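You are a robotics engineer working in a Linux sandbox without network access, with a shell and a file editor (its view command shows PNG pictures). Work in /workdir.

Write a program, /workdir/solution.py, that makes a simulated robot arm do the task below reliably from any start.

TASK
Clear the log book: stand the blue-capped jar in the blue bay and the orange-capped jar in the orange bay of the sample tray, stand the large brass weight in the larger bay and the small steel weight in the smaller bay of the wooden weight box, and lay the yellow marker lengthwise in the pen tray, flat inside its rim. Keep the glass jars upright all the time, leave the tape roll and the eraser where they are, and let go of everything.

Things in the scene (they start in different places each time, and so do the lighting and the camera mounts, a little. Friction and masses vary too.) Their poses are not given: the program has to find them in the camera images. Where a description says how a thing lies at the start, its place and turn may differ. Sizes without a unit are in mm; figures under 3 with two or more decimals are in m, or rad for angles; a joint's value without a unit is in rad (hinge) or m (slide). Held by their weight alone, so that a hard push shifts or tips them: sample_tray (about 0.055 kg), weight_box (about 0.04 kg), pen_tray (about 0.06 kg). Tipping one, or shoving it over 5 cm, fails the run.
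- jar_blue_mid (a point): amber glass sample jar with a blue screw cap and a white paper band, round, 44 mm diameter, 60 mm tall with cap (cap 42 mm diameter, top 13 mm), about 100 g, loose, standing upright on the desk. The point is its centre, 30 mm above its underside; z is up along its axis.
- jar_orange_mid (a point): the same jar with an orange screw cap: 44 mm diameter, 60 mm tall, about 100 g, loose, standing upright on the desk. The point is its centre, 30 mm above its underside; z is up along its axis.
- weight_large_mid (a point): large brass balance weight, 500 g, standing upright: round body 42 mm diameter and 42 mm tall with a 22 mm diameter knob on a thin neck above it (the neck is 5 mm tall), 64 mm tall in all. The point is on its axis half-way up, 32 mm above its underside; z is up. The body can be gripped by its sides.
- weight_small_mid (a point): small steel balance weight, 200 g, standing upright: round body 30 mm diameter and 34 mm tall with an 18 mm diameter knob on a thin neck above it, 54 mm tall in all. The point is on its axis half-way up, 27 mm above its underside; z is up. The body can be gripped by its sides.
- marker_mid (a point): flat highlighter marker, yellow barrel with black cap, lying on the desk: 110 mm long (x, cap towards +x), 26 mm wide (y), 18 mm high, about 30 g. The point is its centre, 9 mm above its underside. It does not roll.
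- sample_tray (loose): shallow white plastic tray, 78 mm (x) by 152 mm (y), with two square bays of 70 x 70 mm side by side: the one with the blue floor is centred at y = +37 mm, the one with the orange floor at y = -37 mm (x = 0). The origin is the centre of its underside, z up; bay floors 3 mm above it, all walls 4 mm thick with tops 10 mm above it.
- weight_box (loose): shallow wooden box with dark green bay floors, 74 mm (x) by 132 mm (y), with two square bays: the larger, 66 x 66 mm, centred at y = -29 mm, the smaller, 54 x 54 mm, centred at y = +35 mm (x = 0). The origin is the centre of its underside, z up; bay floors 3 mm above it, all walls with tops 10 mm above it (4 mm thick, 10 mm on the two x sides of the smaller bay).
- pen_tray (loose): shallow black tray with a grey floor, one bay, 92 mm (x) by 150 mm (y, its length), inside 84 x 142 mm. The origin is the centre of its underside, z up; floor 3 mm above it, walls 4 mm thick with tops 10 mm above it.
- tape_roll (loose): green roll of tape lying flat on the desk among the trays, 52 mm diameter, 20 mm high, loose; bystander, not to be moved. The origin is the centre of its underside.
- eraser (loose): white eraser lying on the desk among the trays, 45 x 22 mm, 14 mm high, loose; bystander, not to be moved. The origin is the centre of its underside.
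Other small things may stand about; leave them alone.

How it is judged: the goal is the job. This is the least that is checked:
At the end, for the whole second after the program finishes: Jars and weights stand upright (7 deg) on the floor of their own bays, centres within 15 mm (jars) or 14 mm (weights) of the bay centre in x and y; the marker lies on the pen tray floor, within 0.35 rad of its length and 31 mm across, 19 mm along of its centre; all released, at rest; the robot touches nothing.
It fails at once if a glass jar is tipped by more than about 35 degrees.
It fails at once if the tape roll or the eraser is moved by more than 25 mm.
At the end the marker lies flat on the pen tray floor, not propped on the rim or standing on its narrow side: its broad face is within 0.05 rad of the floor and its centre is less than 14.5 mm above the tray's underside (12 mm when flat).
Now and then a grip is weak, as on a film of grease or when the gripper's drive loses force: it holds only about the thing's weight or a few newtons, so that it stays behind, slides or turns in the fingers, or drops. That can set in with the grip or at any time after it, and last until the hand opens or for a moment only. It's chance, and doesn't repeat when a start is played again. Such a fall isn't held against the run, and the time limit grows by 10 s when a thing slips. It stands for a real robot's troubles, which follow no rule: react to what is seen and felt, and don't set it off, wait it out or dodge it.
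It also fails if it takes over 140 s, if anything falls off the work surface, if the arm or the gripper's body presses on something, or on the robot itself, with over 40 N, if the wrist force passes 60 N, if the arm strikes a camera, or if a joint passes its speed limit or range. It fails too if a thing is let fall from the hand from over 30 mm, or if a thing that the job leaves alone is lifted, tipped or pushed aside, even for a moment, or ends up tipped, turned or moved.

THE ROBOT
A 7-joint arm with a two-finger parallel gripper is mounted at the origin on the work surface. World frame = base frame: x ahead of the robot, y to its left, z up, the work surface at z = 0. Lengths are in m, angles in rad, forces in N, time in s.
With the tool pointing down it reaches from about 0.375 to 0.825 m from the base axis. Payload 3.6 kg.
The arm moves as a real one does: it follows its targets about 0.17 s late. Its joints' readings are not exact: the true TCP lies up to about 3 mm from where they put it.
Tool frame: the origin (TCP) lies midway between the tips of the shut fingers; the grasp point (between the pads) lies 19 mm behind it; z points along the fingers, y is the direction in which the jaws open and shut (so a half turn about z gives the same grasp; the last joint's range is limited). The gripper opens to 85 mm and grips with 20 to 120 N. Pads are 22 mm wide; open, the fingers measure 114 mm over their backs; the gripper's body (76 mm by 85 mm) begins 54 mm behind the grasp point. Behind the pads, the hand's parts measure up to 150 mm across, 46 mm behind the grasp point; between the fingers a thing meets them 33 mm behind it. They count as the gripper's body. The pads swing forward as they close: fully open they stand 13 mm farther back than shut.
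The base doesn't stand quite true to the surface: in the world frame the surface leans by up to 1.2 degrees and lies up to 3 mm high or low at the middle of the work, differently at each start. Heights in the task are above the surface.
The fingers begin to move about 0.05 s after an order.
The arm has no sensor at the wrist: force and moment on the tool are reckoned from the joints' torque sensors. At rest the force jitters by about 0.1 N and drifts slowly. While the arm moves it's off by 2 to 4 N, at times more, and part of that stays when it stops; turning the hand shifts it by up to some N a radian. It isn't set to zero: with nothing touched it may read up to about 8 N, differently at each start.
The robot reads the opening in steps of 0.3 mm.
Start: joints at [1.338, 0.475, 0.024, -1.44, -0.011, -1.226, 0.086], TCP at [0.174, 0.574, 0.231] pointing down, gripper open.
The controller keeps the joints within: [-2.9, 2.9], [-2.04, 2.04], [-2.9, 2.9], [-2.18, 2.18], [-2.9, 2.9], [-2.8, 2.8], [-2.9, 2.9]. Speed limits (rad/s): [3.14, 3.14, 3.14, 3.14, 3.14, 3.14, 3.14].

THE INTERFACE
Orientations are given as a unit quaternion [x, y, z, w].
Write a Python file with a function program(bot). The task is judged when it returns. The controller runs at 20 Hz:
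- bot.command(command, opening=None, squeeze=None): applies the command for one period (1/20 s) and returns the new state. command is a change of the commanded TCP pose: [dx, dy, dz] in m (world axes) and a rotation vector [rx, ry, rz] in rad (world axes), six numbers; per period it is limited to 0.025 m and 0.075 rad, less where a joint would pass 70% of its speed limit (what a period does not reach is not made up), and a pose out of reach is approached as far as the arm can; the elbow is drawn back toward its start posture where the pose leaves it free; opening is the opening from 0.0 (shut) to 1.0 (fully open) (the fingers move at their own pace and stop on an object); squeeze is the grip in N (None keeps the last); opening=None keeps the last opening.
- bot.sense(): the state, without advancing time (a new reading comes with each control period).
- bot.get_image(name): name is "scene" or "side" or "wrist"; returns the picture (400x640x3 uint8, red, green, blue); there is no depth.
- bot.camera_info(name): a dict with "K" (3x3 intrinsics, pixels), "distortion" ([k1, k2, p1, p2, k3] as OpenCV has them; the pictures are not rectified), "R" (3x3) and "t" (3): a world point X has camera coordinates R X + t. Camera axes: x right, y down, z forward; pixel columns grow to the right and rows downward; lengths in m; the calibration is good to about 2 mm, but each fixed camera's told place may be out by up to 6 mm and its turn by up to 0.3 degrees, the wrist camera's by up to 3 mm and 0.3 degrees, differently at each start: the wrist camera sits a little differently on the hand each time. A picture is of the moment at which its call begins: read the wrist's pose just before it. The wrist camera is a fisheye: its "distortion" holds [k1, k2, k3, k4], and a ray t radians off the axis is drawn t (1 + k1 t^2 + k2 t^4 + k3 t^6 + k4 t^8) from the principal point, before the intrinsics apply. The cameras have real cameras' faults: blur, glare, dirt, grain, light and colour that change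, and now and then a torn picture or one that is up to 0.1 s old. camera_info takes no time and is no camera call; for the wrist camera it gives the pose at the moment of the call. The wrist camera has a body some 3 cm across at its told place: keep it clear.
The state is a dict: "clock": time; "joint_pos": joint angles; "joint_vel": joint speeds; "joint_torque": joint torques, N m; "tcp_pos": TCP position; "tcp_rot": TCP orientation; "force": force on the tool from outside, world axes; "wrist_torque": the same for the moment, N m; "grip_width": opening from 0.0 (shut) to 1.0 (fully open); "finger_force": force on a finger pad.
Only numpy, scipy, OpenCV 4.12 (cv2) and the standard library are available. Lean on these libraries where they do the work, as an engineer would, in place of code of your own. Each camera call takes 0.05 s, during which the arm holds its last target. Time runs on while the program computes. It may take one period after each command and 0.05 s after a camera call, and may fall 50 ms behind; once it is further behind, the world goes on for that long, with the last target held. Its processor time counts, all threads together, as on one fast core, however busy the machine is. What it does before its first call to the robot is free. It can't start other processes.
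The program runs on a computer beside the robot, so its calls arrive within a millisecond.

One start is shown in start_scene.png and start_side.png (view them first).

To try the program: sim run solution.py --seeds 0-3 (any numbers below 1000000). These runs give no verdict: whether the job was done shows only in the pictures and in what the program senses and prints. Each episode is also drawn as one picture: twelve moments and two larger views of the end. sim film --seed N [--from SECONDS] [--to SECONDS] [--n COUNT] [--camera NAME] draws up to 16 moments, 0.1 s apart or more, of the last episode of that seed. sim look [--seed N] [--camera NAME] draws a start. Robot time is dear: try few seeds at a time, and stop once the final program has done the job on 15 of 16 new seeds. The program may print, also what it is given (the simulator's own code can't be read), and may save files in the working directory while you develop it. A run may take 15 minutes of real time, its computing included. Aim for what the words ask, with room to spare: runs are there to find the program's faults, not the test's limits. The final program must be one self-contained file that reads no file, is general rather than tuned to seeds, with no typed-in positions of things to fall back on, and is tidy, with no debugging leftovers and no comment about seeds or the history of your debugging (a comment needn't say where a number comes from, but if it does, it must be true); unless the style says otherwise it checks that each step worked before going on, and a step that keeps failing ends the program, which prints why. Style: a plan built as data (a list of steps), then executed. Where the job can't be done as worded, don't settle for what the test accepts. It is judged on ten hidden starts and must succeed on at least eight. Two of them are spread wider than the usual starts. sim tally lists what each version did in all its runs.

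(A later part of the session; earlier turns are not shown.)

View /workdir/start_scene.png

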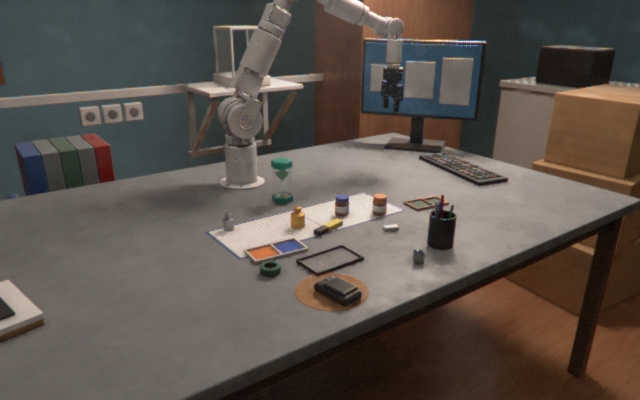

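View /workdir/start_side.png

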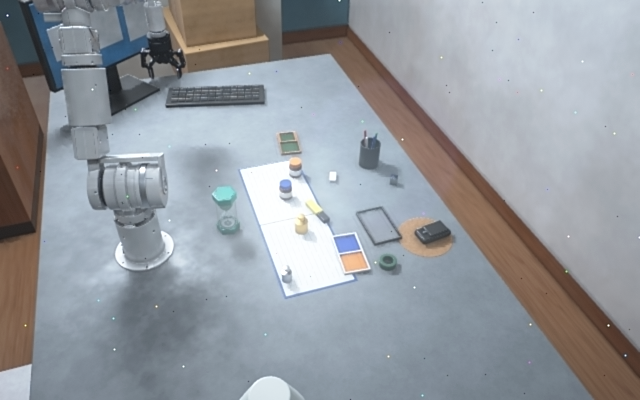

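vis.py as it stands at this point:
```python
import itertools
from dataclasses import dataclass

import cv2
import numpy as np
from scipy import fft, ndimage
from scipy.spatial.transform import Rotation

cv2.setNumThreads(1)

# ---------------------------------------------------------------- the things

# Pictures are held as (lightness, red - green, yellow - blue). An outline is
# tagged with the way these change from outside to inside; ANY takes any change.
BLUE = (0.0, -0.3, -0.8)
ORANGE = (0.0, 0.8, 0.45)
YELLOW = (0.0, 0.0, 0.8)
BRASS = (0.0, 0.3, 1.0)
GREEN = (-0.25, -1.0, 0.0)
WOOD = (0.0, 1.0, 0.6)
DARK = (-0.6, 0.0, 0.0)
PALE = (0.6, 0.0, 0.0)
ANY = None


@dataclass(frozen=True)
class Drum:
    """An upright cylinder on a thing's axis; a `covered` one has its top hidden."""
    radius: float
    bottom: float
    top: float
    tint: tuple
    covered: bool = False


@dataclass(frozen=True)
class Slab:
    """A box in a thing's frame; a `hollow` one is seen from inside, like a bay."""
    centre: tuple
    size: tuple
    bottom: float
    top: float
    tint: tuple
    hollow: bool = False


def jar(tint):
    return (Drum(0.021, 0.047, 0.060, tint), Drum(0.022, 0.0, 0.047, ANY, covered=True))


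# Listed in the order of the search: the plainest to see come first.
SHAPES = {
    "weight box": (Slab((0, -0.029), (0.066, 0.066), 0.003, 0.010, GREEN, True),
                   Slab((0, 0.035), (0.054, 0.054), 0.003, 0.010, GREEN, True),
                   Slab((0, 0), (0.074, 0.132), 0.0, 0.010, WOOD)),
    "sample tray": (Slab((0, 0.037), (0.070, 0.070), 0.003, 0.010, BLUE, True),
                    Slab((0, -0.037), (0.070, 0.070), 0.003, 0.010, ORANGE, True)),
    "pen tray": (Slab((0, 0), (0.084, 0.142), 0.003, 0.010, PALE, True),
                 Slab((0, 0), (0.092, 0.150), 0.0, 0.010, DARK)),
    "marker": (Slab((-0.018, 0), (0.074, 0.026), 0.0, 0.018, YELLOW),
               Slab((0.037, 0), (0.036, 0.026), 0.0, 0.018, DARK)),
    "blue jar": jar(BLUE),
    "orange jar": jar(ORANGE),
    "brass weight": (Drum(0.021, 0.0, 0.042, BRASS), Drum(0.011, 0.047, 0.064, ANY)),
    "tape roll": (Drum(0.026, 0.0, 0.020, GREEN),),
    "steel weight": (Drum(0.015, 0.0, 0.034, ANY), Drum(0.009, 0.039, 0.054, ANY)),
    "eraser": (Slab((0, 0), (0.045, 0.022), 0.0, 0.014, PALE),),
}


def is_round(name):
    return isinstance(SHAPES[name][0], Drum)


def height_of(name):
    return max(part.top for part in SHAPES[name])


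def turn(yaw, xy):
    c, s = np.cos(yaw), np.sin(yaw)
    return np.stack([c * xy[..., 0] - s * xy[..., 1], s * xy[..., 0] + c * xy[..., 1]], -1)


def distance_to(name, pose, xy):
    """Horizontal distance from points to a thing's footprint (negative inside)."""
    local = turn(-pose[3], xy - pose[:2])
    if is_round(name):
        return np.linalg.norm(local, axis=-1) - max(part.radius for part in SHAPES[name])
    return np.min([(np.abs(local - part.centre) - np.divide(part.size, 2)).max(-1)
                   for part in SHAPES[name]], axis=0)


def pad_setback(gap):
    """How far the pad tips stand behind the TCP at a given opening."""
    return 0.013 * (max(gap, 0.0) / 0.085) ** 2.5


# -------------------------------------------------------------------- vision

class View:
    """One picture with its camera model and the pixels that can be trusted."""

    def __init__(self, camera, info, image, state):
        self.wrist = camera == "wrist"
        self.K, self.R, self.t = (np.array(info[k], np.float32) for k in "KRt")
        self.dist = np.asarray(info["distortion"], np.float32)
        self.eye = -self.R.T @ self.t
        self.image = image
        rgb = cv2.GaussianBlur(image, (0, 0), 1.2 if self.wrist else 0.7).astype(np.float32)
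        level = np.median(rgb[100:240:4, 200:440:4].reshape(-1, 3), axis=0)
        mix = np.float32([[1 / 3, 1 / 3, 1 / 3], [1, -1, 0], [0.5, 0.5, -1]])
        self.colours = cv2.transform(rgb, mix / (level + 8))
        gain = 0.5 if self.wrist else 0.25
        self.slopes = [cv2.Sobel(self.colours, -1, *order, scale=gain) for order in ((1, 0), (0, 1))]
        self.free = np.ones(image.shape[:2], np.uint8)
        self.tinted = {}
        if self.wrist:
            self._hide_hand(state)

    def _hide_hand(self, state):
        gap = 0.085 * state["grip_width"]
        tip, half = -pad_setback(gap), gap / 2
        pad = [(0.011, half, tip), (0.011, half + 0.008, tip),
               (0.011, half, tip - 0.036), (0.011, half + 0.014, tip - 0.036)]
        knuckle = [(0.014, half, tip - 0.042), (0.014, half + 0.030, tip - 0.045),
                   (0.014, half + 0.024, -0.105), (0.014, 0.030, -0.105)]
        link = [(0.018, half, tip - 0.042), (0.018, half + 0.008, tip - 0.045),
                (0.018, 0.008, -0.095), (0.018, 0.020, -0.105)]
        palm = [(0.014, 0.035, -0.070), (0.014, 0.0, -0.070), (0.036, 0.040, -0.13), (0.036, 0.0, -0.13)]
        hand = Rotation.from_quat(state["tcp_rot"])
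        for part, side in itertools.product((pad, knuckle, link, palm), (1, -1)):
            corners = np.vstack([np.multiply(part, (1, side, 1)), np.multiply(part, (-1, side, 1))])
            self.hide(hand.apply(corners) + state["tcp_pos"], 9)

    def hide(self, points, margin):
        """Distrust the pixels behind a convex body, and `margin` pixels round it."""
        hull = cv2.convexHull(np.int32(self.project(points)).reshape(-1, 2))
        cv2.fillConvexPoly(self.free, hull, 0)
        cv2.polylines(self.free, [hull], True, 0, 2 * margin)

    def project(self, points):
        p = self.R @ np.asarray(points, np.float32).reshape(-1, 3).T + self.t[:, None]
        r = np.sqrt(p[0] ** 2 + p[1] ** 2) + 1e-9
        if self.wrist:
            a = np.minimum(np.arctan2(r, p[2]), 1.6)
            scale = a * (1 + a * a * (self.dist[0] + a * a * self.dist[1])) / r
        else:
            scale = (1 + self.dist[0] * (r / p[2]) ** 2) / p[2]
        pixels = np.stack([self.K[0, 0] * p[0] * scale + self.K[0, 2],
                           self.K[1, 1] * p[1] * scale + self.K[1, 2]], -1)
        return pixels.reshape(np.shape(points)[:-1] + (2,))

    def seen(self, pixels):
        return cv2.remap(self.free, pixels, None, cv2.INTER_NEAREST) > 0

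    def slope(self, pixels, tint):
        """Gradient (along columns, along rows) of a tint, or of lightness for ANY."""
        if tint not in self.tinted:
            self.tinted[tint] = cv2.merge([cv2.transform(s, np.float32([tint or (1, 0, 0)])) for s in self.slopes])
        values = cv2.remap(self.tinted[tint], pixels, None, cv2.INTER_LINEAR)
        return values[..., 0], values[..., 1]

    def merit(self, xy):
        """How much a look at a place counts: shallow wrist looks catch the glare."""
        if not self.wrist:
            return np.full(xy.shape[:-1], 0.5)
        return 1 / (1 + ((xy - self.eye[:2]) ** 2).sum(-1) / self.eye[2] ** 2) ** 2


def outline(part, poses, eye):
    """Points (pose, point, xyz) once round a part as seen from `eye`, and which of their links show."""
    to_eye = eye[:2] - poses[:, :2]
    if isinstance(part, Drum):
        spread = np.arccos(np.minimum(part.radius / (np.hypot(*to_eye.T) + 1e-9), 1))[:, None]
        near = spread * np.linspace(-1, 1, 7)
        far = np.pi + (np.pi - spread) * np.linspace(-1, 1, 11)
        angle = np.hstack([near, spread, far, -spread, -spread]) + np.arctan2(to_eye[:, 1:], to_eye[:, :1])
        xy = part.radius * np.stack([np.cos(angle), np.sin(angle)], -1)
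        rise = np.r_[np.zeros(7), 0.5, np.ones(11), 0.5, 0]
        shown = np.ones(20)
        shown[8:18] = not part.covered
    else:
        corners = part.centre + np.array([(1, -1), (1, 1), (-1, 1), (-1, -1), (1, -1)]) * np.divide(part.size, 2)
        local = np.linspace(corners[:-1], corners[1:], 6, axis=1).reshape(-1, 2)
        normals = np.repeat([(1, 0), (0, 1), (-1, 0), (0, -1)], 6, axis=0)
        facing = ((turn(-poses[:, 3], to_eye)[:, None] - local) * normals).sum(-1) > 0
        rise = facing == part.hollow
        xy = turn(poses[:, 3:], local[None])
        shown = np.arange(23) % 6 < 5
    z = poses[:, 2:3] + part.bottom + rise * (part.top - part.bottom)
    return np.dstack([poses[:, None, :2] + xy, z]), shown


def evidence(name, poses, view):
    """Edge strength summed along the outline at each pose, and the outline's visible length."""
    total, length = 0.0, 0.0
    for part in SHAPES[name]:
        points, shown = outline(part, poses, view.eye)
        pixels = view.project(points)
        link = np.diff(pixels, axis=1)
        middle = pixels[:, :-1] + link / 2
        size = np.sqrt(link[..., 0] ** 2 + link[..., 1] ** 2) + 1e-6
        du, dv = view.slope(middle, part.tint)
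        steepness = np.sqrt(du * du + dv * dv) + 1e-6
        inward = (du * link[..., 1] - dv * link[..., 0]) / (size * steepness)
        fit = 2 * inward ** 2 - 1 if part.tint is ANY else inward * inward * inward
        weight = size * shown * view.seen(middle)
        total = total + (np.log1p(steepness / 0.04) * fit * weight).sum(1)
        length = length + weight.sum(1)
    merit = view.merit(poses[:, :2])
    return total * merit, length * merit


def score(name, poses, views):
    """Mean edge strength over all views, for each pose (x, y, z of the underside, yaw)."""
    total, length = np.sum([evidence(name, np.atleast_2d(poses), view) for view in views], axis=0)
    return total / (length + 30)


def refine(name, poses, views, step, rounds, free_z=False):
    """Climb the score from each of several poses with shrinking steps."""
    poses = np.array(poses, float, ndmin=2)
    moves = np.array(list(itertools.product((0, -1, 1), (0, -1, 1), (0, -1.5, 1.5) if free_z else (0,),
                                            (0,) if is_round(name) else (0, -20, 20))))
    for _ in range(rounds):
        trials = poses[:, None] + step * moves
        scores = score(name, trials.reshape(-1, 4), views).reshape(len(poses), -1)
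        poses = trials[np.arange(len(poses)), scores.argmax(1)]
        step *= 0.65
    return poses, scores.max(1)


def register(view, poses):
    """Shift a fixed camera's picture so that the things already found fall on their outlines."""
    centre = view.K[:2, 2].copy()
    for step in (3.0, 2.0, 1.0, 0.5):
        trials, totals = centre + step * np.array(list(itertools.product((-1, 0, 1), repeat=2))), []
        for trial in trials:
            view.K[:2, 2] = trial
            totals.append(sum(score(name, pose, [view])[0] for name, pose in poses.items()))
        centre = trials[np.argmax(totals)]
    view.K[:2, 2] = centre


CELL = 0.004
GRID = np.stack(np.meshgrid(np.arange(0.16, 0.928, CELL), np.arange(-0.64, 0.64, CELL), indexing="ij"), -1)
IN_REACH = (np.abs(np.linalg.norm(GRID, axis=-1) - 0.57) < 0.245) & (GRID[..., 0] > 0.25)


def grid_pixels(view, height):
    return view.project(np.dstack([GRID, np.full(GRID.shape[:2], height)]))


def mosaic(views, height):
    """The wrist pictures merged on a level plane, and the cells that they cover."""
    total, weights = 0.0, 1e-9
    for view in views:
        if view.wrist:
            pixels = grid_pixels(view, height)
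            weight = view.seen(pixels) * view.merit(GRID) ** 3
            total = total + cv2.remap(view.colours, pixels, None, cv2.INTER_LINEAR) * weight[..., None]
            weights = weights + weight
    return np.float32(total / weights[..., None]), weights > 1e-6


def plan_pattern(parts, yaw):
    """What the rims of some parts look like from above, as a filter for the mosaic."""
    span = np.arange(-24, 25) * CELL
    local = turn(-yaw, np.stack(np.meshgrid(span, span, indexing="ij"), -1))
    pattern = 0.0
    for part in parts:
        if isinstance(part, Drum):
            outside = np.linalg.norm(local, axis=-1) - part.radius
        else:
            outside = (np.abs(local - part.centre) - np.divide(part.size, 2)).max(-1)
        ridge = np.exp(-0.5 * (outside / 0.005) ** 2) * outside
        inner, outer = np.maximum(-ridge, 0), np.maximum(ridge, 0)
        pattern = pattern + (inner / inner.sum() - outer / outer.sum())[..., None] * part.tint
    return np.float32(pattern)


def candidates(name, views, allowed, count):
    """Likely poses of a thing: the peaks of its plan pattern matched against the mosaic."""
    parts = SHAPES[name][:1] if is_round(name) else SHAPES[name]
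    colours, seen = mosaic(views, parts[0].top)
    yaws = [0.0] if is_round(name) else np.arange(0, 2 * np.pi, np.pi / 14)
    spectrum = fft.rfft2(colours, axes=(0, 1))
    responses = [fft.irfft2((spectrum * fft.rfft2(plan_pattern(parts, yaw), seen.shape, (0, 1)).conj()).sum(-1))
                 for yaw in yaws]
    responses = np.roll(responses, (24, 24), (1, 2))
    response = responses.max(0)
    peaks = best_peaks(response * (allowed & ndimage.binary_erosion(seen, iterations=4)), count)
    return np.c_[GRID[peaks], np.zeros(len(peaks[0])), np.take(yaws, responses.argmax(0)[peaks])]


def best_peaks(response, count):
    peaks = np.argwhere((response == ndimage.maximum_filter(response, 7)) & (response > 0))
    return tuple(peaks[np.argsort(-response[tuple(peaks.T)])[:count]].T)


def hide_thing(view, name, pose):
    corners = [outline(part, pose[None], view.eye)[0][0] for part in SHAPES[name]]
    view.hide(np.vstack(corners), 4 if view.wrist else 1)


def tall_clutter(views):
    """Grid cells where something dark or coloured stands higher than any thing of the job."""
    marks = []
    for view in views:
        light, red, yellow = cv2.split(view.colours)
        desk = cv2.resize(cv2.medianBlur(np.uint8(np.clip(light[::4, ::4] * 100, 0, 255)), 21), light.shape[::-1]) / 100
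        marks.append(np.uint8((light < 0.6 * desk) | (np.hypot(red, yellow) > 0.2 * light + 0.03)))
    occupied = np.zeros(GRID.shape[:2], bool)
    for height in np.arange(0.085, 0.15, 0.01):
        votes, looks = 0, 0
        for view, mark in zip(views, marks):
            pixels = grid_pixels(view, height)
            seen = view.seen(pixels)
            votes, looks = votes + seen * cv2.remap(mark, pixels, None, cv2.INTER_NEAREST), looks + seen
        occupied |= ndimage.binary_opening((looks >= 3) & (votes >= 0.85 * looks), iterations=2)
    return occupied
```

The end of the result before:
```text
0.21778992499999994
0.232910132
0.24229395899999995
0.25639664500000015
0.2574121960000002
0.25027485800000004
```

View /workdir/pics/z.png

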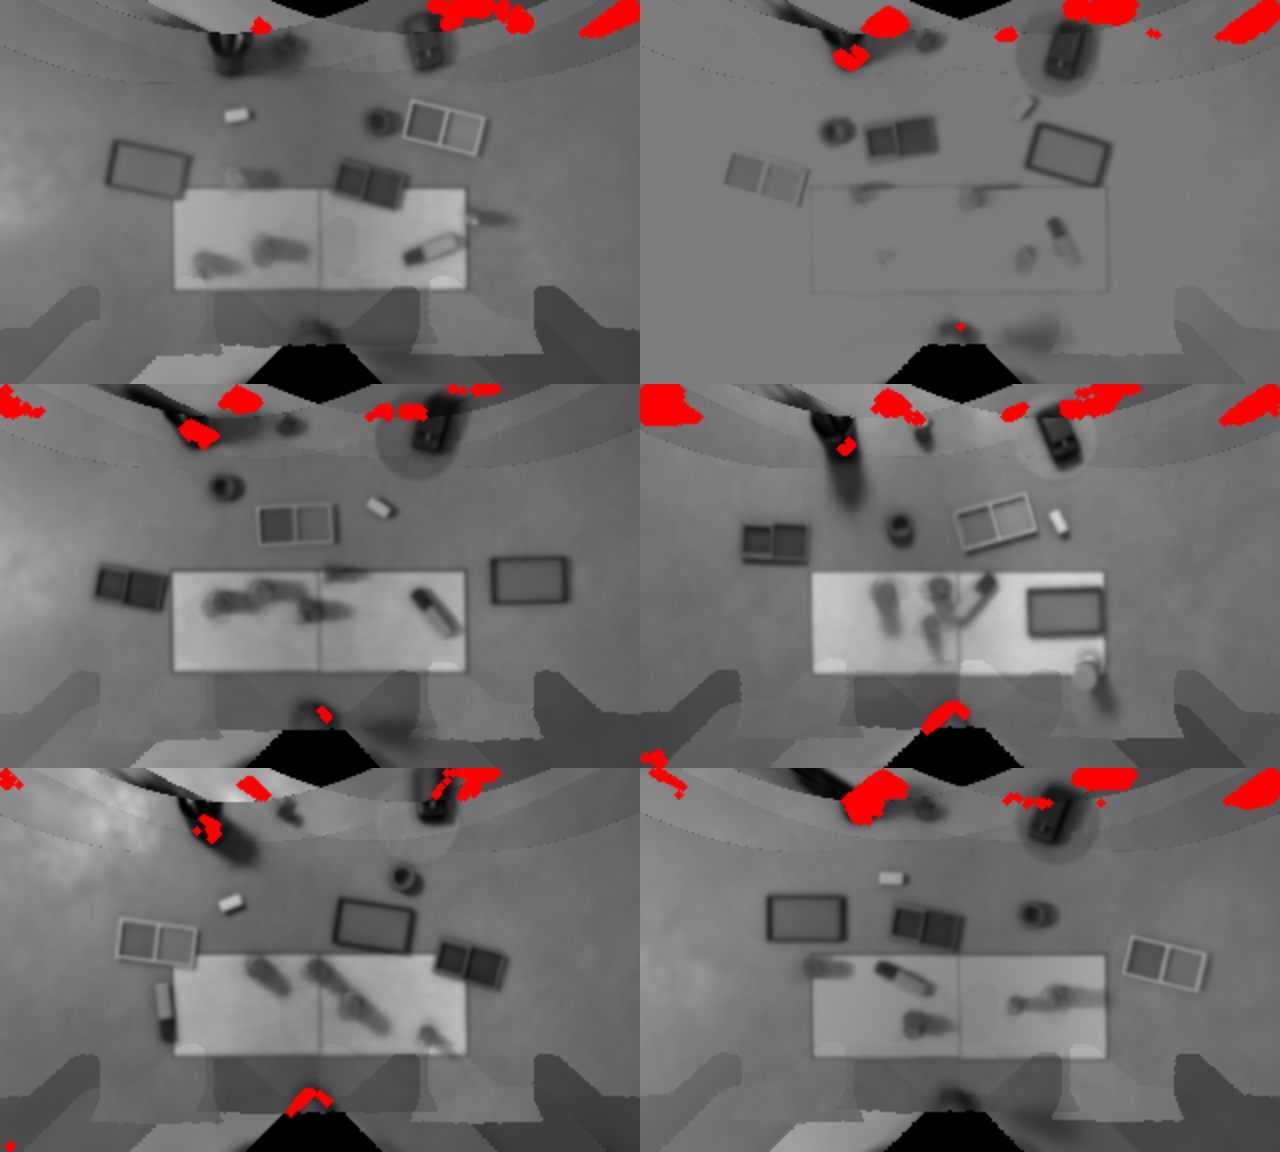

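```bash
cd /workdir; cat > ctl.py <<'E'


# ----------------------------------------------------------------------- arm

PERIOD = 0.05
LAG = 4                 # periods by which the arm trails its target
FULL_GAP = 0.085


class StepFailed(Exception):
    """A step did not have the effect it should have had."""


def pointing_down(yaw):
    return Rotation.from_euler("xz", [np.pi, yaw])


class Arm:
    """Smooth moves of the downward-pointing hand through poses (x, y, z, yaw)."""

    def __init__(self, bot):
        self.bot = bot
        self.state = bot.sense()
        self.sent_pos = np.array(self.state["tcp_pos"])
        self.sent_rot = Rotation.from_quat(self.state["tcp_rot"])
        self.goal = self.pose
        self.trail = deque([self.goal] * LAG, LAG)

    @property
    def pose(self):
        x_axis = Rotation.from_quat(self.state["tcp_rot"]).apply([1, 0, 0])
        bearing = np.arctan2(*self.state["tcp_pos"][1::-1])
        return np.r_[self.state["tcp_pos"], bearing + wrap(np.arctan2(x_axis[1], x_axis[0]) - bearing)]

    @property
    def gap(self):
        return self.state["grip_width"] * FULL_GAP

    def aim(self, goal, trim=(0, 0, 0), **grip):
        """One period towards a pose; on the axes in `trim` the arm's standing error is worked off."""
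        self.sent_pos += 0.12 * np.multiply(trim, self.state["tcp_pos"] - self.trail[0][:3])
        shift = goal[:3] - self.sent_pos
        spin = (pointing_down(goal[3]) * self.sent_rot.inv()).as_rotvec()
        shift *= min(1, 0.024 / (np.linalg.norm(shift) + 1e-9))
        spin *= min(1, 0.072 / (np.linalg.norm(spin) + 1e-9))
        self.state = self.bot.command(np.r_[shift, spin], **grip)
        self.sent_pos += shift
        self.sent_rot = Rotation.from_rotvec(spin) * self.sent_rot
        self.goal = np.array(goal)
        self.trail.append(self.goal)

    def route(self, poses, speed, turn_rate=1.1):
        """One pose per period from the present goal through `poses`, with eased ends."""
        poses = np.vstack([self.goal, poses])
        legs = np.diff(poses, axis=0)
        seconds = np.maximum(np.linalg.norm(legs[:, :3], axis=1) / speed, np.abs(legs[:, 3]) / turn_rate)
        times = np.r_[0, np.cumsum(seconds + 1e-6)]
        ticks = np.arange(-8, times[-1] / PERIOD + 9) * PERIOD
        ease = np.hanning(11)[1:-1]
        return np.stack([np.convolve(np.interp(ticks, times, axis), ease / ease.sum(), "valid")
                         for axis in poses.T], 1)[1:]

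    def move(self, poses, speed=0.35):
        for goal in self.route(poses, speed):
            self.aim(goal)

    def settle(self, periods=8):
        for count in range(periods):
            self.aim(self.goal, trim=(count > LAG,) * 3)
        if np.linalg.norm(self.pose[:3] - self.goal[:3]) > 0.02:
            raise StepFailed(f"the hand cannot reach {np.round(self.goal[:3], 3)}")

    def lower(self, z, speed, limit):
        """Go straight down to z; stop and return True if something pushes back with `limit` newtons."""
        forces = deque([self.state["force"][2]] * 12, 12)
        route = self.route([*self.goal[:2], z, self.goal[3]], speed)
        for goal in np.vstack([route, route[[-1] * LAG]]):
            self.aim(goal, trim=(1, 1, 0))
            if self.state["force"][2] - np.median(list(forces)[:8]) > limit:
                self.aim(np.r_[goal[:2], self.pose[2], goal[3]])
                return True
            forces.append(self.state["force"][2])
        return False

    def rise(self, z, speed=0.2):
        self.move([*self.goal[:2], max(z, self.goal[2]), self.goal[3]], speed)

    def set_gap(self, gap, squeeze=None, wait=True):
        """Order an opening and, if asked, wait until the fingers have stopped."""
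        self.aim(self.goal, opening=min(gap / FULL_GAP, 1.0), squeeze=squeeze)
        gaps = []
        while wait and len(gaps) < 50 and (len(gaps) < 6 or np.ptp(gaps[-4:]) > 0.0004):
            self.aim(self.goal)
            gaps.append(self.gap)

    def look(self, camera="wrist", frames=1):
        state, info = self.bot.sense(), self.bot.camera_info(camera)
        images = [self.bot.get_image(camera) for _ in range(frames)]
        self.state = self.bot.sense()
        return View(camera, info, images[0] if frames == 1 else np.uint8(np.median(images, axis=0)), state)


# --------------------------------------------------------------------- world

SURE = 0.45             # least outline score at which a thing counts as seen
CLUTTER_HEIGHT = 0.18


class World:
    """What the cameras have told so far: the desk's plane and the poses of things."""

    def __init__(self, wrist_views, fixed_views):
        self.clutter = tall_clutter(wrist_views + fixed_views)
        self.poses, self.views, self.heights = {}, {}, {}
        self.plane = np.zeros(3)
        for name in SHAPES:
            self.views[name] = list(wrist_views)
            if name not in ("steel weight", "eraser"):
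                self._find(name, wrist_views)
        self.steel_guesses = self._guess_steel(wrist_views, fixed_views)
        self.poses["steel weight"] = self.steel_guesses[0]
        self._find("eraser", wrist_views)

    def desk(self, xy):
        return self.plane[0] + (np.asarray(xy)[..., :2] - (0.55, 0.0)) @ self.plane[1:]

    def measure_height(self, name, views):
        """Triangulate a thing that stands on the desk and refit the desk's plane."""
        self.heights[name] = refine(name, self.poses[name], views, 0.003, 7, free_z=True)[0][0, :3]
        points = np.array(list(self.heights.values()))
        design = np.c_[np.ones(len(points)), points[:, :2] - (0.55, 0.0)]
        prior = np.diag((0.002 / np.array([0.004, 0.012, 0.012])) ** 2)
        self.plane = np.linalg.solve(design.T @ design + prior, design.T @ points[:, 2])

    def fit(self, name, seeds, views, lift=0.0, step=0.003):
        """Best pose near the seeds for a thing standing `lift` above the desk, and its score."""
        seeds = np.array(seeds, float, ndmin=2)
        seeds[:, 2] = self.desk(seeds) + lift
        poses, scores = refine(name, seeds, views, step, 6)
        return poses[scores.argmax()], scores.max()

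    def _vacant(self):
        return IN_REACH & np.all([distance_to(name, pose, GRID) > 0.018 for name, pose in self.poses.items()], axis=0)

    def _find(self, name, views):
        pose, quality = self.fit(name, candidates(name, views, self._vacant(), 8), views, step=0.005)
        log('find', name, pose, quality)
        if quality >= SURE:
            self.poses[name] = pose
            if name != "eraser":
                self.measure_height(name, views)
        elif name not in ("tape roll", "eraser"):
            raise StepFailed(f"the {name} is not to be seen")

    def _guess_steel(self, wrist_views, fixed_views):
        """Places that look like the steel weight, best first. It has no colour to go by, so every
        vacant cell is tried, all cameras must agree, and the row of the other things is favoured."""
        for view in fixed_views:
            register(view, self.poses)
        groups = [[copy.deepcopy(view) for view in views] for views in (wrist_views, fixed_views[:1], fixed_views[1:])]
        for view, (name, pose) in itertools.product(sum(groups, []), self.poses.items()):
            hide_thing(view, name, pose)
        vacant = self._vacant()
        trials = np.c_[GRID[vacant], self.desk(GRID[vacant]), np.zeros(vacant.sum())]
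        row = np.mean([self.poses[name][0] for name in JOBS if name in self.poses])
        rating = vacant / np.hypot(1, (GRID[..., 0] - row) / 0.2)
        for views, power in zip(groups, (0.5, 0.25, 0.25)):
            scores = np.concatenate([score("steel weight", chunk, views) for chunk in np.array_split(trials, 30)])
            rating[vacant] *= (np.maximum(scores, 0) + 0.1) ** power
        peaks = best_peaks(rating, 4)
        log('steel', GRID[peaks].ravel(), rating[peaks])
        return [np.r_[xy, self.desk(xy), 0.0] for xy in GRID[peaks]]

    def bay(self, name):
        """Where a thing belongs: the pose of its bay's floor."""
        job = JOBS[name]
        tray = self.poses[job.tray]
        xy = tray[:2] + turn(tray[3], np.array(SHAPES[job.tray][job.bay].centre, float))
        return np.r_[xy, self.desk(xy) + FLOOR, tray[3] + np.pi / 2]

    def room(self, without):
        """A function telling how far points (x, y, height over the desk) are from anything that tall."""
        tops = self.clutter * CLUTTER_HEIGHT
        for name, pose in self.poses.items():
            if name not in without:
                tops = np.maximum(tops, (distance_to(name, pose, GRID) < CELL / 2) * height_of(name))
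        tops[0, 0] = 1.0
        levels = np.unique(tops)[1:]
        fields = np.array([ndimage.distance_transform_edt(tops < level, CELL) for level in levels])

        def clearance(points):
            cells = np.rint((points[..., :2] - GRID[0, 0]) / CELL).astype(int)
            cells = np.clip(cells, 0, np.subtract(tops.shape, 1))
            return fields[np.searchsorted(levels, points[..., 2]), cells[..., 0], cells[..., 1]]
        return clearance


# ------------------------------------------------------------------ planning

@dataclass(frozen=True)
class Job:
    tray: str
    bay: int            # which part of the tray's shape
    width: float        # across the jaws
    grip_height: float  # of the TCP over the thing's underside
    squeeze: float
    slack: tuple        # allowed distance from the bay's centre in the tray's x and y


JOBS = {
    "blue jar": Job("sample tray", 0, 0.044, 0.016, 50, (0.011, 0.011)),
    "orange jar": Job("sample tray", 1, 0.044, 0.016, 50, (0.011, 0.011)),
    "brass weight": Job("weight box", 0, 0.042, 0.019, 70, (0.010, 0.010)),
    "steel weight": Job("weight box", 1, 0.030, 0.014, 50, (0.010, 0.010)),
    "marker": Job("pen tray", 0, 0.026, 0.006, 40, (0.022, 0.013)),
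}
FLOOR = 0.003           # bay floors over the desk
HOVER = 0.085           # TCP height at which the fingers clear all things of the job
PLAY = 0.026            # opening beyond a thing's width when going down round it
RELEASE_PLAY = 0.016


def hand_points(gap):
    """Points on the outside of the hand: (x, y, height over the TCP), a little low to be safe."""
    half = gap / 2
    rings = [(0.011, half + 0.015, -0.002), (0.011, half, -0.002), (0.013, half + 0.018, 0.030),
             (0.018, half + 0.033, 0.048), (0.018, half + 0.010, 0.048), (0.038, 0.043, 0.066),
             (0.038, 0.0, 0.066), (0.050, 0.050, 0.130)]
    points = [(sx * x, sy * y, z) for x, y, z in rings for sx in (1, -1) for sy in (1, -1)]
    return np.array(points + [(x, y, 0.115) for x in (0.07, 0.097) for y in (-0.02, 0.02)])


def swept(points, poses):
    """Points fixed to the hand, at each of several poses."""
    return np.dstack([poses[:, None, :2] + turn(poses[:, 3:], points[None, :, :2]), poses[:, 2:3] + points[:, 2]])


def rate_yaws(room, name, pose, height, play):
    """The hand's possible yaws over a thing at `pose`, and the cost of each: tight room is dear."""
    bearing = np.arctan2(pose[1], pose[0])
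    if is_round(name):
        yaws = bearing + np.arange(-1.9, 1.91, 0.1)
    else:
        yaws = bearing + wrap(pose[3] - bearing + np.array([0, np.pi]))
        yaws = yaws[np.abs(yaws - bearing) < 2.5]
    poses = np.c_[np.tile([*pose[:2], height], (len(yaws), 1)), yaws]
    clearance = room(swept(hand_points(JOBS[name].width + play), poses)).min(1)
    return yaws, 8 * np.maximum(1 - clearance / 0.03, 0) ** 2 + 0.15 * (yaws - bearing) ** 2


def choose_yaws(world, name):
    """Yaws for picking a thing up and for setting it down, and their cost."""
    job = JOBS[name]
    pick, pick_cost = rate_yaws(world.room([name]), name, world.poses[name], job.grip_height, PLAY)
    put, put_cost = rate_yaws(world.room([name, job.tray]), name, world.bay(name),
                              job.grip_height + FLOOR, RELEASE_PLAY)
    cost = pick_cost[:, None] + put_cost + 0.15 * np.abs(pick[:, None] - put)
    i, j = np.unravel_index(cost.argmin(), cost.shape)
    return pick[i], put[j], pick_cost[i]


def load_points(name):
    """Points round the underside of a held thing, in the terms of `hand_points`."""
    if is_round(name):
        xy = turn(np.arange(8) * np.pi / 4, np.array([JOBS[name].width / 2, 0.0]))
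    else:
        xy = np.array(list(itertools.product(np.linspace(-0.055, 0.055, 5), (-0.013, 0.013))))
    return np.c_[xy, np.full(len(xy), -JOBS[name].grip_height)]


def choose_path(world, name, start, end):
    """A level, gently bowed path for a held thing: as low as is clear, and over bare desk if it can be."""
    job = JOBS[name]
    room = world.room([name, job.tray])
    load = load_points(name)
    body = np.vstack([hand_points(job.width), load - (0, 0, 0.010)])
    share = np.linspace(0, 1, 41)[:, None]
    chord = end - start
    across = np.array([-chord[1], chord[0], 0, 0]) / (np.hypot(*chord[:2]) + 1e-6)
    options = []
    for lift, bow, skew in itertools.product((0.024, 0.033, 0.080, 0.2), np.arange(-0.15, 0.151, 0.025), (0.6, 1, 1.7)):
        path = start + share * chord + bow * np.sin(np.pi * share ** skew) * across
        path[:, 2] = lift + job.grip_height
        clearance = room(swept(body, path)).min(1)
        needed = np.minimum(0.018, min(clearance[0], clearance[-1]) - 0.004 + 0.2 * np.minimum(share, 1 - share)[:, 0])
        reach = np.hypot(*path[:, :2].T)
        if (clearance >= np.maximum(needed, CELL)).all() and reach.min() >= min(0.39, reach[0], reach[-1]) \
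                and reach.max() <= max(0.76, reach[0], reach[-1]):
            legs = np.linalg.norm(np.diff(path[:, :2], axis=0), axis=1)
            over_things = room(swept(load * (1, 1, 0), path[1:] * (1, 1, 0, 1))).min(1) < 0.008
            path[:, 2] += world.desk(path)
            options.append((12 * lift + legs @ (1 + 2 * over_things) + abs(bow), path))
    if not options:
        raise StepFailed(f"no clear path for the {name}")
    return min(options, key=lambda option: option[0])[1]


# --------------------------------------------------------------------- steps

class Worker:
    """The steps of the plan. Each checks its own effect and raises StepFailed otherwise."""

    def __init__(self, bot):
        self.arm = Arm(bot)
        self.world = None
        self.pick_yaw = self.put_yaw = 0.0
        self.held = None        # pose of the held thing relative to the hand
        self.held_gap = 0.0
        self.placed = []

    def survey(self):
        """Sweep the wrist camera along the desk and find everything."""
        arm = self.arm
        fixed = [arm.look(camera, frames=3) for camera in ("scene", "side")]
        arm.set_gap(FULL_GAP, wait=False)
        arm.rise(0.22)
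        views = []
        for y in np.linspace(0.37, -0.53, 7):
            arm.move([0.53, y, 0.26, np.pi / 2], 0.4)
            arm.settle(6)
            views.append(arm.look())
        self.world = World(views, fixed)
        log('plane', self.world.plane)

    def travel(self, goal):
        """Bring the empty hand to a pose, above whatever stands on the way."""
        arm = self.arm
        line = np.linspace(arm.goal, goal, 30)
        if self.world.room([])(swept(hand_points(FULL_GAP), line)).min() < 0.012:
            top = max(CLUTTER_HEIGHT + 0.02, arm.goal[2])
            arm.rise(top)
            arm.move([*goal[:2], top, goal[3]])
        arm.move(goal)

    def close_views(self, xy, yaw):
        """Two pictures of a place: one from the side, one from right above it, where the hand stays."""
        above = np.r_[xy, self.world.desk(xy) + HOVER, yaw]
        asides = [above + np.r_[turn(yaw, np.array(offset)), 0.04, 0] for offset in ((0, 0.07), (0, -0.07))]
        views = []
        for goal in (min(asides, key=lambda pose: np.linalg.norm(pose[:2] - self.arm.goal[:2])), above):
            self.travel(goal)
            self.arm.settle()
            views.append(self.arm.look())
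        return views

    def sight(self, name):
        """Fix a thing's pose from close by and choose how to hold it."""
        world = self.world
        self.arm.set_gap(FULL_GAP, wait=False)
        self.pick_yaw, self.put_yaw, _ = choose_yaws(world, name)
        views = self.close_views(world.poses[name][:2], self.pick_yaw)
        before = world.poses[name]
        pose, quality = world.fit(name, around(before, 0.008, 0.008), views + world.views[name])
        log('sight', name, pose, pose - before, quality, [score(name, pose, [v])[0] for v in views], world.fit(name, around(before, 0.008, 0.008), views)[0] - pose)
        if quality < 0.2:
            raise StepFailed(f"the {name} is not where it was expected")
        world.poses[name] = pose
        self.pick_yaw, self.put_yaw, cost = choose_yaws(world, name)
        log('yaws', self.pick_yaw, self.put_yaw, cost)

    def grasp(self, name):
        arm, job, pose = self.arm, JOBS[name], self.world.poses[name]
        arm.set_gap(job.width + PLAY, wait=False)
        arm.move([*pose[:2], pose[2] + min(HOVER, height_of(name) + 0.015), self.pick_yaw], 0.15)
        arm.settle(6)
        if arm.lower(pose[2] + job.grip_height, 0.07, 8.0):
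            raise StepFailed(f"the fingers met something on the way down to the {name}")
        log('at', arm.pose - arm.goal)
        arm.set_gap(0.0, job.squeeze)
        log('grip', arm.gap, arm.state['finger_force'], arm.state['clock'])
        if abs(arm.gap - job.width) > 0.004:
            raise StepFailed(f"the fingers closed to {arm.gap * 1000:.0f} mm on the {name}")
        self.held_gap = arm.gap
        view = arm.look()
        hand = arm.pose
        start = np.r_[hand[:2], pose[2], hand[3] + wrap(2 * (pose[3] - hand[3])) / 2]
        start[3] += np.pi * (abs(wrap(start[3] - pose[3])) > 2)
        poses, scores = refine(name, start, [view], 0.002, 6)
        self.held = np.r_[turn(-hand[3], poses[0, :2] - hand[:2]), poses[0, 2:] - hand[2:]]
        log('held', self.held, scores)

    def held_pose(self, hand):
        return np.r_[hand[:2] + turn(hand[3], self.held[:2]), hand[2:] + self.held[2:]]

    def check_hold(self, name):
        """Raise unless the thing is felt and seen where it was gripped."""
        hand = self.arm.pose
        view = self.arm.look()
        sags = np.arange(-0.004, 0.04, 0.002)
        scores = score(name, self.held_pose(hand) - sags[:, None] * (0, 0, 1, 0), [view])
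        self.sags.append((round(1000 * sags[scores.argmax()]), round(float(scores.max()), 1)))
        if abs(self.arm.gap - self.held_gap) > 0.004:
            raise StepFailed(f"the {name} slipped")
        return view

    def carry(self, name):
        arm, world = self.arm, self.world
        bay = world.bay(name)
        self.sags = []
        path = choose_path(world, name, arm.goal, np.r_[bay[:3], self.put_yaw])
        log('path', path[[0, 20, 40]].ravel())
        for poses, speed in ((path[0], 0.08), (path, 0.18)):
            for count, goal in enumerate(arm.route(poses, speed, 0.7)):
                if count % 3 == 2:
                    self.check_hold(name)
                else:
                    arm.aim(goal)
            arm.aim(goal)
        arm.settle()
        log('sags', ' '.join(f'{a}/{b}' for a, b in self.sags))

    def set_down(self, name):
        arm, world, job = self.arm, self.world, JOBS[name]
        view = self.check_hold(name)
        hide_thing(view, name, self.held_pose(arm.pose))
        tray, quality = world.fit(job.tray, world.poses[job.tray], [view])
        log('tray', tray - world.poses[job.tray], quality)
        if quality >= SURE:
            world.poses[job.tray] = tray
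        bay = world.bay(name)
        yaw = self.put_yaw
        if not is_round(name):
            yaw += wrap(2 * (bay[3] - yaw - self.held[3])) / 2
        touch = bay[2] - self.held[2]
        arm.move([*(bay[:2] - turn(yaw, self.held[:2])), touch + 0.012, yaw], 0.08)
        felt = arm.lower(touch - 0.008, 0.015, 4.0)
        log('touch', felt, arm.pose[2] - touch, arm.state['force'])
        self.let_go(name)

    def let_go(self, name):
        arm = self.arm
        self.world.poses[name] = self.held_pose(arm.pose)
        self.held = None
        arm.set_gap(JOBS[name].width + RELEASE_PLAY)
        arm.rise(self.world.desk(arm.goal) + HOVER, 0.15)

    def inspect(self, name):
        arm, world, job = self.arm, self.world, JOBS[name]
        arm.set_gap(FULL_GAP, wait=False)
        arm.rise(arm.goal[2] + 0.03)
        arm.settle(6)
        views = [arm.look()]
        world.poses[job.tray], tray_quality = world.fit(job.tray, world.poses[job.tray], views)
        pose, quality = world.fit(name, around(world.poses[name], 0.008, 0.008), views, FLOOR)
        world.poses[name] = pose
        error = turn(-world.poses[job.tray][3], pose[:2] - world.bay(name)[:2])
        log('INSPECT', name, error, quality, tray_quality, wrap(2 * (pose[3] - world.bay(name)[3])) / 2, arm.state['clock'])


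def around(pose, reach, step):
    """Copies of a pose on a square lattice about it."""
    span = np.arange(-reach, reach + step / 2, step)
    return pose + np.array([(x, y, 0, 0) for x in span for y in span])


def build_plan(world):
    """The things with the most room round them go first; each takes the same steps."""
    order = sorted(JOBS, key=lambda name: (name == "marker", round(choose_yaws(world, name)[2], 1), world.poses[name][1]))
    return [(action, name) for name in order for action in ("sight", "grasp", "carry", "set_down", "inspect")]


def program(bot):
    worker = Worker(bot)
    worker.survey()
    for action, name in build_plan(worker.world):
        getattr(worker, action)(name)


def log(*a):
    with np.printoptions(precision=4, suppress=True, linewidth=200):
        print(*[f'{x:.4f}' if isinstance(x, (float, np.floating)) else np.array(x) if isinstance(x, list) else x for x in a])
E
python3 - <<'E'
s=open('/workdir/vis.py').read()
s=s.replace("import itertools\n","import copy\nimport itertools\nfrom collections import deque\n")
s=s.replace("def turn(yaw","def wrap(angle):\n    return (angle + np.pi) % (2 * np.pi) - np.pi\n\n\ndef turn(yaw")
open('/workdir/work.py','w').write(s+open('/workdir/ctl.py').read())
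E
cat > rec.txt <<'E'


_program = program
def program(bot):
    import pickle, os, time, traceback
    class Rec:
        def __init__(s): s.ims=[]; s.log=[]
        def sense(s): return bot.sense()
        def camera_info(s,n): return bot.camera_info(n)
        def command(s,c,**k):
            r=bot.command(c,**k); s.log.append((r,np.array(c),k)); return r
        def get_image(s,n):
            st=bot.sense(); c=bot.camera_info(n); im=bot.get_image(n); s.ims.append((n,c,im,st)); return im
    r=Rec()
    try: _program(r)
    except Exception: print(traceback.format_exc())
    f=f'/workdir/data/r_{int(time.time())%100000}_{os.getpid()}.pkl'
    print('end',bot.sense()['clock'],f)
    pickle.dump((r.ims,r.log),open(f,'wb'))
E
cat work.py rec.txt > dev.py; df -h /workdir | tail -1; time sim run dev.py --seeds 0-1
```

```text
/dev/vda        252G  1.7G   80G   3% /
seed 0: stopped at 74.15 s: the program stopped with an error, or used up its computing time (74.15 s, 5.75 s of it while the program computed)
  peaks (forces smoothed over 0.04 s; joint_speed as a share of its limit): {'wrist_N': 16.88, 'joint_speed': 0.4}
  printed:
    Traceback (most recent call last):
      File "/workdir/dev.py", line 817, in program
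        pickle.dump((r.ims,r.log),open(f,'wb'))
        ~~~~~~~~~~~^^^^^^^^^^^^^^^^^^^^^^^^^^^^
    OSError: [Errno 27] File too large
    find weight box [0.6477 0.12   0.     0.1456] 1.6002
    find sample tray [0.5708 0.388  0.0028 5.9974] 1.3829
    find pen tray [ 0.6131 -0.2197  0.0029  2.8462] 1.0309
    find marker [ 0.4392 -0.2126 -0.004   0.4488] 1.0782
    find blue jar [ 0.5329 -0.032  -0.0007  0.    ] 1.0767
    find orange jar [ 0.4218 -0.1309 -0.0023  0.    ] 0.7816
    find brass weight [ 0.5382  0.2007 -0.0009  0.    ] 0.8982
    find tape roll [0.6611 0.2491 0.001  0.    ] 1.2255
    steel [ 0.416  0.152  0.536 -0.08   0.536  0.156  0.536  0.124] [0.2919 0.2863 0.2614 0.2204]
    find eraser [ 0.6606 -0.136  -0.0022  2.8578] 0.5750
    plane [-0.0015  0.0058  0.0098]
    sight orange jar [ 0.4186 -0.1283 -0.0036  0.    ] [-0.0032  0.0027 -0.0013  0.    ] 0.9614 [1.0657 1.2666] [-0.0016  0.0013  0.      0.    ]
    yaws -0.3974 0.0615 0.0134
    at [ 0.      0.      0.0003 -0.002 ]
    grip 0.0424 52.0532 20.7083
    held [-0.003  -0.002  -0.0164  0.3981] [1.0518]
    path [ 0.4186 -0.1283  0.0925 -0.3974  0.4697  0.1179  0.0952 -0.168   0.5603  0.3525  0.098   0.0615]
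    sags 0/1.0 0/1.0 0/1.0 0/0.9 -2/0.9 -4/0.8 -4/0.8 -4/0.9 -4/0.9 -4/0.9 -4/0.9 -4/0.9 -4/0.9 -4/0.8 -4/0.8 -4/0.7 -4/0.8 -4/0.8 -4/0.7 -4/0.7 -4/0.7 -4/0.7 -4/0.6 -4/0.5 -4/0.6 -2/0.5 -2/0.4 0/0.7 0/0.7 2/0.7
    tray [-0.0038  0.001  -0.0004  0.0095] 1.5872
    touch True -0.0005 [ 5.8783 -1.9908  6.2789]
    INSPECT orange jar [0.002  0.0003] 0.8559 1.6101 -0.8358 30.7667
    sight blue jar [ 0.5311 -0.0312 -0.002   0.    ] [-0.0018  0.0008 -0.0013  0.    ] 1.2095 [1.1818 1.178 ] [-0.0003 -0.      0.      0.    ]
    yaws 0.4414 0.8336 0.0375
    at [ 0.0001 -0.     -0.     -0.002 ]
    grip 0.0427 51.9351 36.7083
    held [-0.002  -0.0042 -0.016  -0.4389] [0.8287]
    path [ 0.5311 -0.0312  0.0941  0.4414  0.4518  0.2068  0.096   0.6375  0.5771  0.424   0.0988  0.8336]
    sags 0/0.8 0/0.8 0/0.5 2/0.6 -2/0.7 -2/0.7 -2/0.7 -2/0.6 -2/0.7 -2/0.7 -2/0.7 -2/0.6 -2/0.7 -2/0.7 -2/0.7 -2/0.7 -2/0.6 -2/0.6 -2/0.6 -2/0.6 -2/0.6 0/0.6 -2/0.6 -2/0.6 2/0.7 -2/0.9 0/0.9 0/0.8 0/0.9 2/0.6 -2/0.8
    tray [ 0.0022 -0.0037 -0.     -0.0107] 1.7192
    touch True 0.0001 [2.4021 1.7809 4.814 ]
    INSPECT blue jar [-0.0022  0.0033] 1.4440 1.4870 -0.9073 46.8750
    sight steel weight [ 0.4152  0.158  -0.0008  0.    ] [-0.0008  0.006   0.      0.    ] 0.4239 [0.5211 0.7707] [ 0.  0. -0.  0.]
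    yaws 0.3637 0.3361 0.0000
    at [ 0.0002 -0.0002 -0.0002 -0.0022]
    grip 0.0281 50.1814 52.6833
    held [-0.0006 -0.0035 -0.0138 -0.3615] [0.9557]
    path [0.4152 0.158  0.2133 0.3637 0.5289 0.1563 0.2139 0.3499 0.6426 0.1546 0.2146 0.3361]
    sags 0/0.9 0/0.9 0/0.9 -2/0.8 -2/0.9 -2/0.8 -2/0.7 -2/0.7 -2/0.7 -2/0.7 -2/0.8 -2/0.7 -2/0.8 -2/0.8 -2/0.8 -2/0.8 -2/0.7 -2/0.8 -2/0.6 -2/0.6 -2/0.6 -2/0.7 -2/0.7 -2/0.7 -2/0.8 -2/0.8 -2/0.9 -2/0.8 -2/0.8 -2/0.9
    tray [-0.0011 -0.0025  0.0003  0.0158] 1.7835
    touch True -0.0018 [6.3906 0.3637 3.2231]
    INSPECT steel weight [0.0015 0.003 ] 1.0373 1.8360 1.3822 64.3000
    sight brass weight [0.5372 0.2007 0.0003 0.    ] [-0.001  -0.0001  0.0012  0.    ] 1.0103 [0.8606 1.0846] [-0.0003 -0.0003  0.0001  0.    ]
    yaws 0.3575 -0.3646 0.0119
    at [-0.0003 -0.0001 -0.0005 -0.0021]
    grip 0.0399 74.0416 73.2750
    held [-0.0026 -0.0033 -0.0184 -0.3557] [0.9008]
    path [ 0.5372  0.2007  0.2194  0.3575  0.5652  0.1153  0.2187 -0.0036  0.6509  0.0887  0.219  -0.3646]
    Traceback (most recent call last):
      File "/workdir/dev.py", line 813, in program
        try: _program(r)
             ~~~~~~~~^^^
      File "/workdir/dev.py", line 793, in program
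        getattr(worker, action)(name)
        ~~~~~~~~~~~~~~~~~~~~~~~^^^^^^
      File "/workdir/dev.py", line 732, in carry
        self.check_hold(name)
        ~~~~~~~~~~~~~~~^^^^^^
      File "/workdir/dev.py", line 720, in check_hold
        raise StepFailed(f"the {name} slipped")
    program.StepFailed: the brass weight slipped
    
    end 74.15 /workdir/data/r_24145_8758.pkl
seed 1: ran (24.42 s, 4.92 s of it while the program computed)
  peaks (forces smoothed over 0.04 s; joint_speed as a share of its limit): {'wrist_N': 13.01, 'joint_speed': 0.32}
  printed:
    find weight box [ 0.6109  0.3637  0.     -0.0466] 1.6825
    find sample tray [ 0.6472 -0.0757 -0.0003  0.2806] 2.0626
    find pen tray [ 0.468  -0.2181 -0.0043  0.0406] 1.0613
    find marker [ 0.4973 -0.0333 -0.0021  5.5231] 1.7685
    find blue jar [ 0.5131  0.1469 -0.001   0.    ] 1.7792
    find orange jar [ 0.3652 -0.2651 -0.0015  0.    ] 1.6569
    find brass weight [ 0.5205  0.0388 -0.0015  0.    ] 1.3644
    find tape roll [ 0.6401  0.1169 -0.002   0.    ] 1.3682
    steel [ 0.448  0.056  0.536 -0.016  0.528 -0.112  0.536 -0.2  ] [0.6455 0.3832 0.341  0.3173]
    find eraser [ 0.6496 -0.2019 -0.0034  0.4923] 1.4697
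    plane [-0.0016 -0.0108  0.004 ]
    sight orange jar [ 0.3689 -0.2617 -0.0006  0.    ] [0.0037 0.0033 0.0009 0.    ] 1.6626 [1.5432 1.7145] [ 0.0013  0.0011 -0.0001  0.    ]
    yaws -0.4171 -0.3676 0.0060
    at [ 0.0001  0.     -0.     -0.0046]
    grip 0.0424 52.3267 20.9083
    held [-0.0006  0.0014 -0.0157  0.4187] [1.45]
    path [ 0.3689 -0.2617  0.0393 -0.4171  0.5132 -0.1865  0.0381 -0.3924  0.6574 -0.1112  0.0368 -0.3676]
    Traceback (most recent call last):
      File "/workdir/dev.py", line 813, in program
        try: _program(r)
             ~~~~~~~~^^^
      File "/workdir/dev.py", line 793, in program
        getattr(worker, action)(name)
        ~~~~~~~~~~~~~~~~~~~~~~~^^^^^^
      File "/workdir/dev.py", line 732, in carry
        self.check_hold(name)
        ~~~~~~~~~~~~~~~^^^^^^
      File "/workdir/dev.py", line 720, in check_hold
        raise StepFailed(f"the {name} slipped")
    program.StepFailed: the orange jar slipped
    
    end 23.125 /workdir/data/r_24030_8760.pkl
seed 0 drawn, picture: /workdir/pics/film_9_0.png
seed 1 drawn, picture: /workdir/pics/film_9_1.png
2 run

real	3m4.333s
user	0m0.037s
sys	0m0.014s
```

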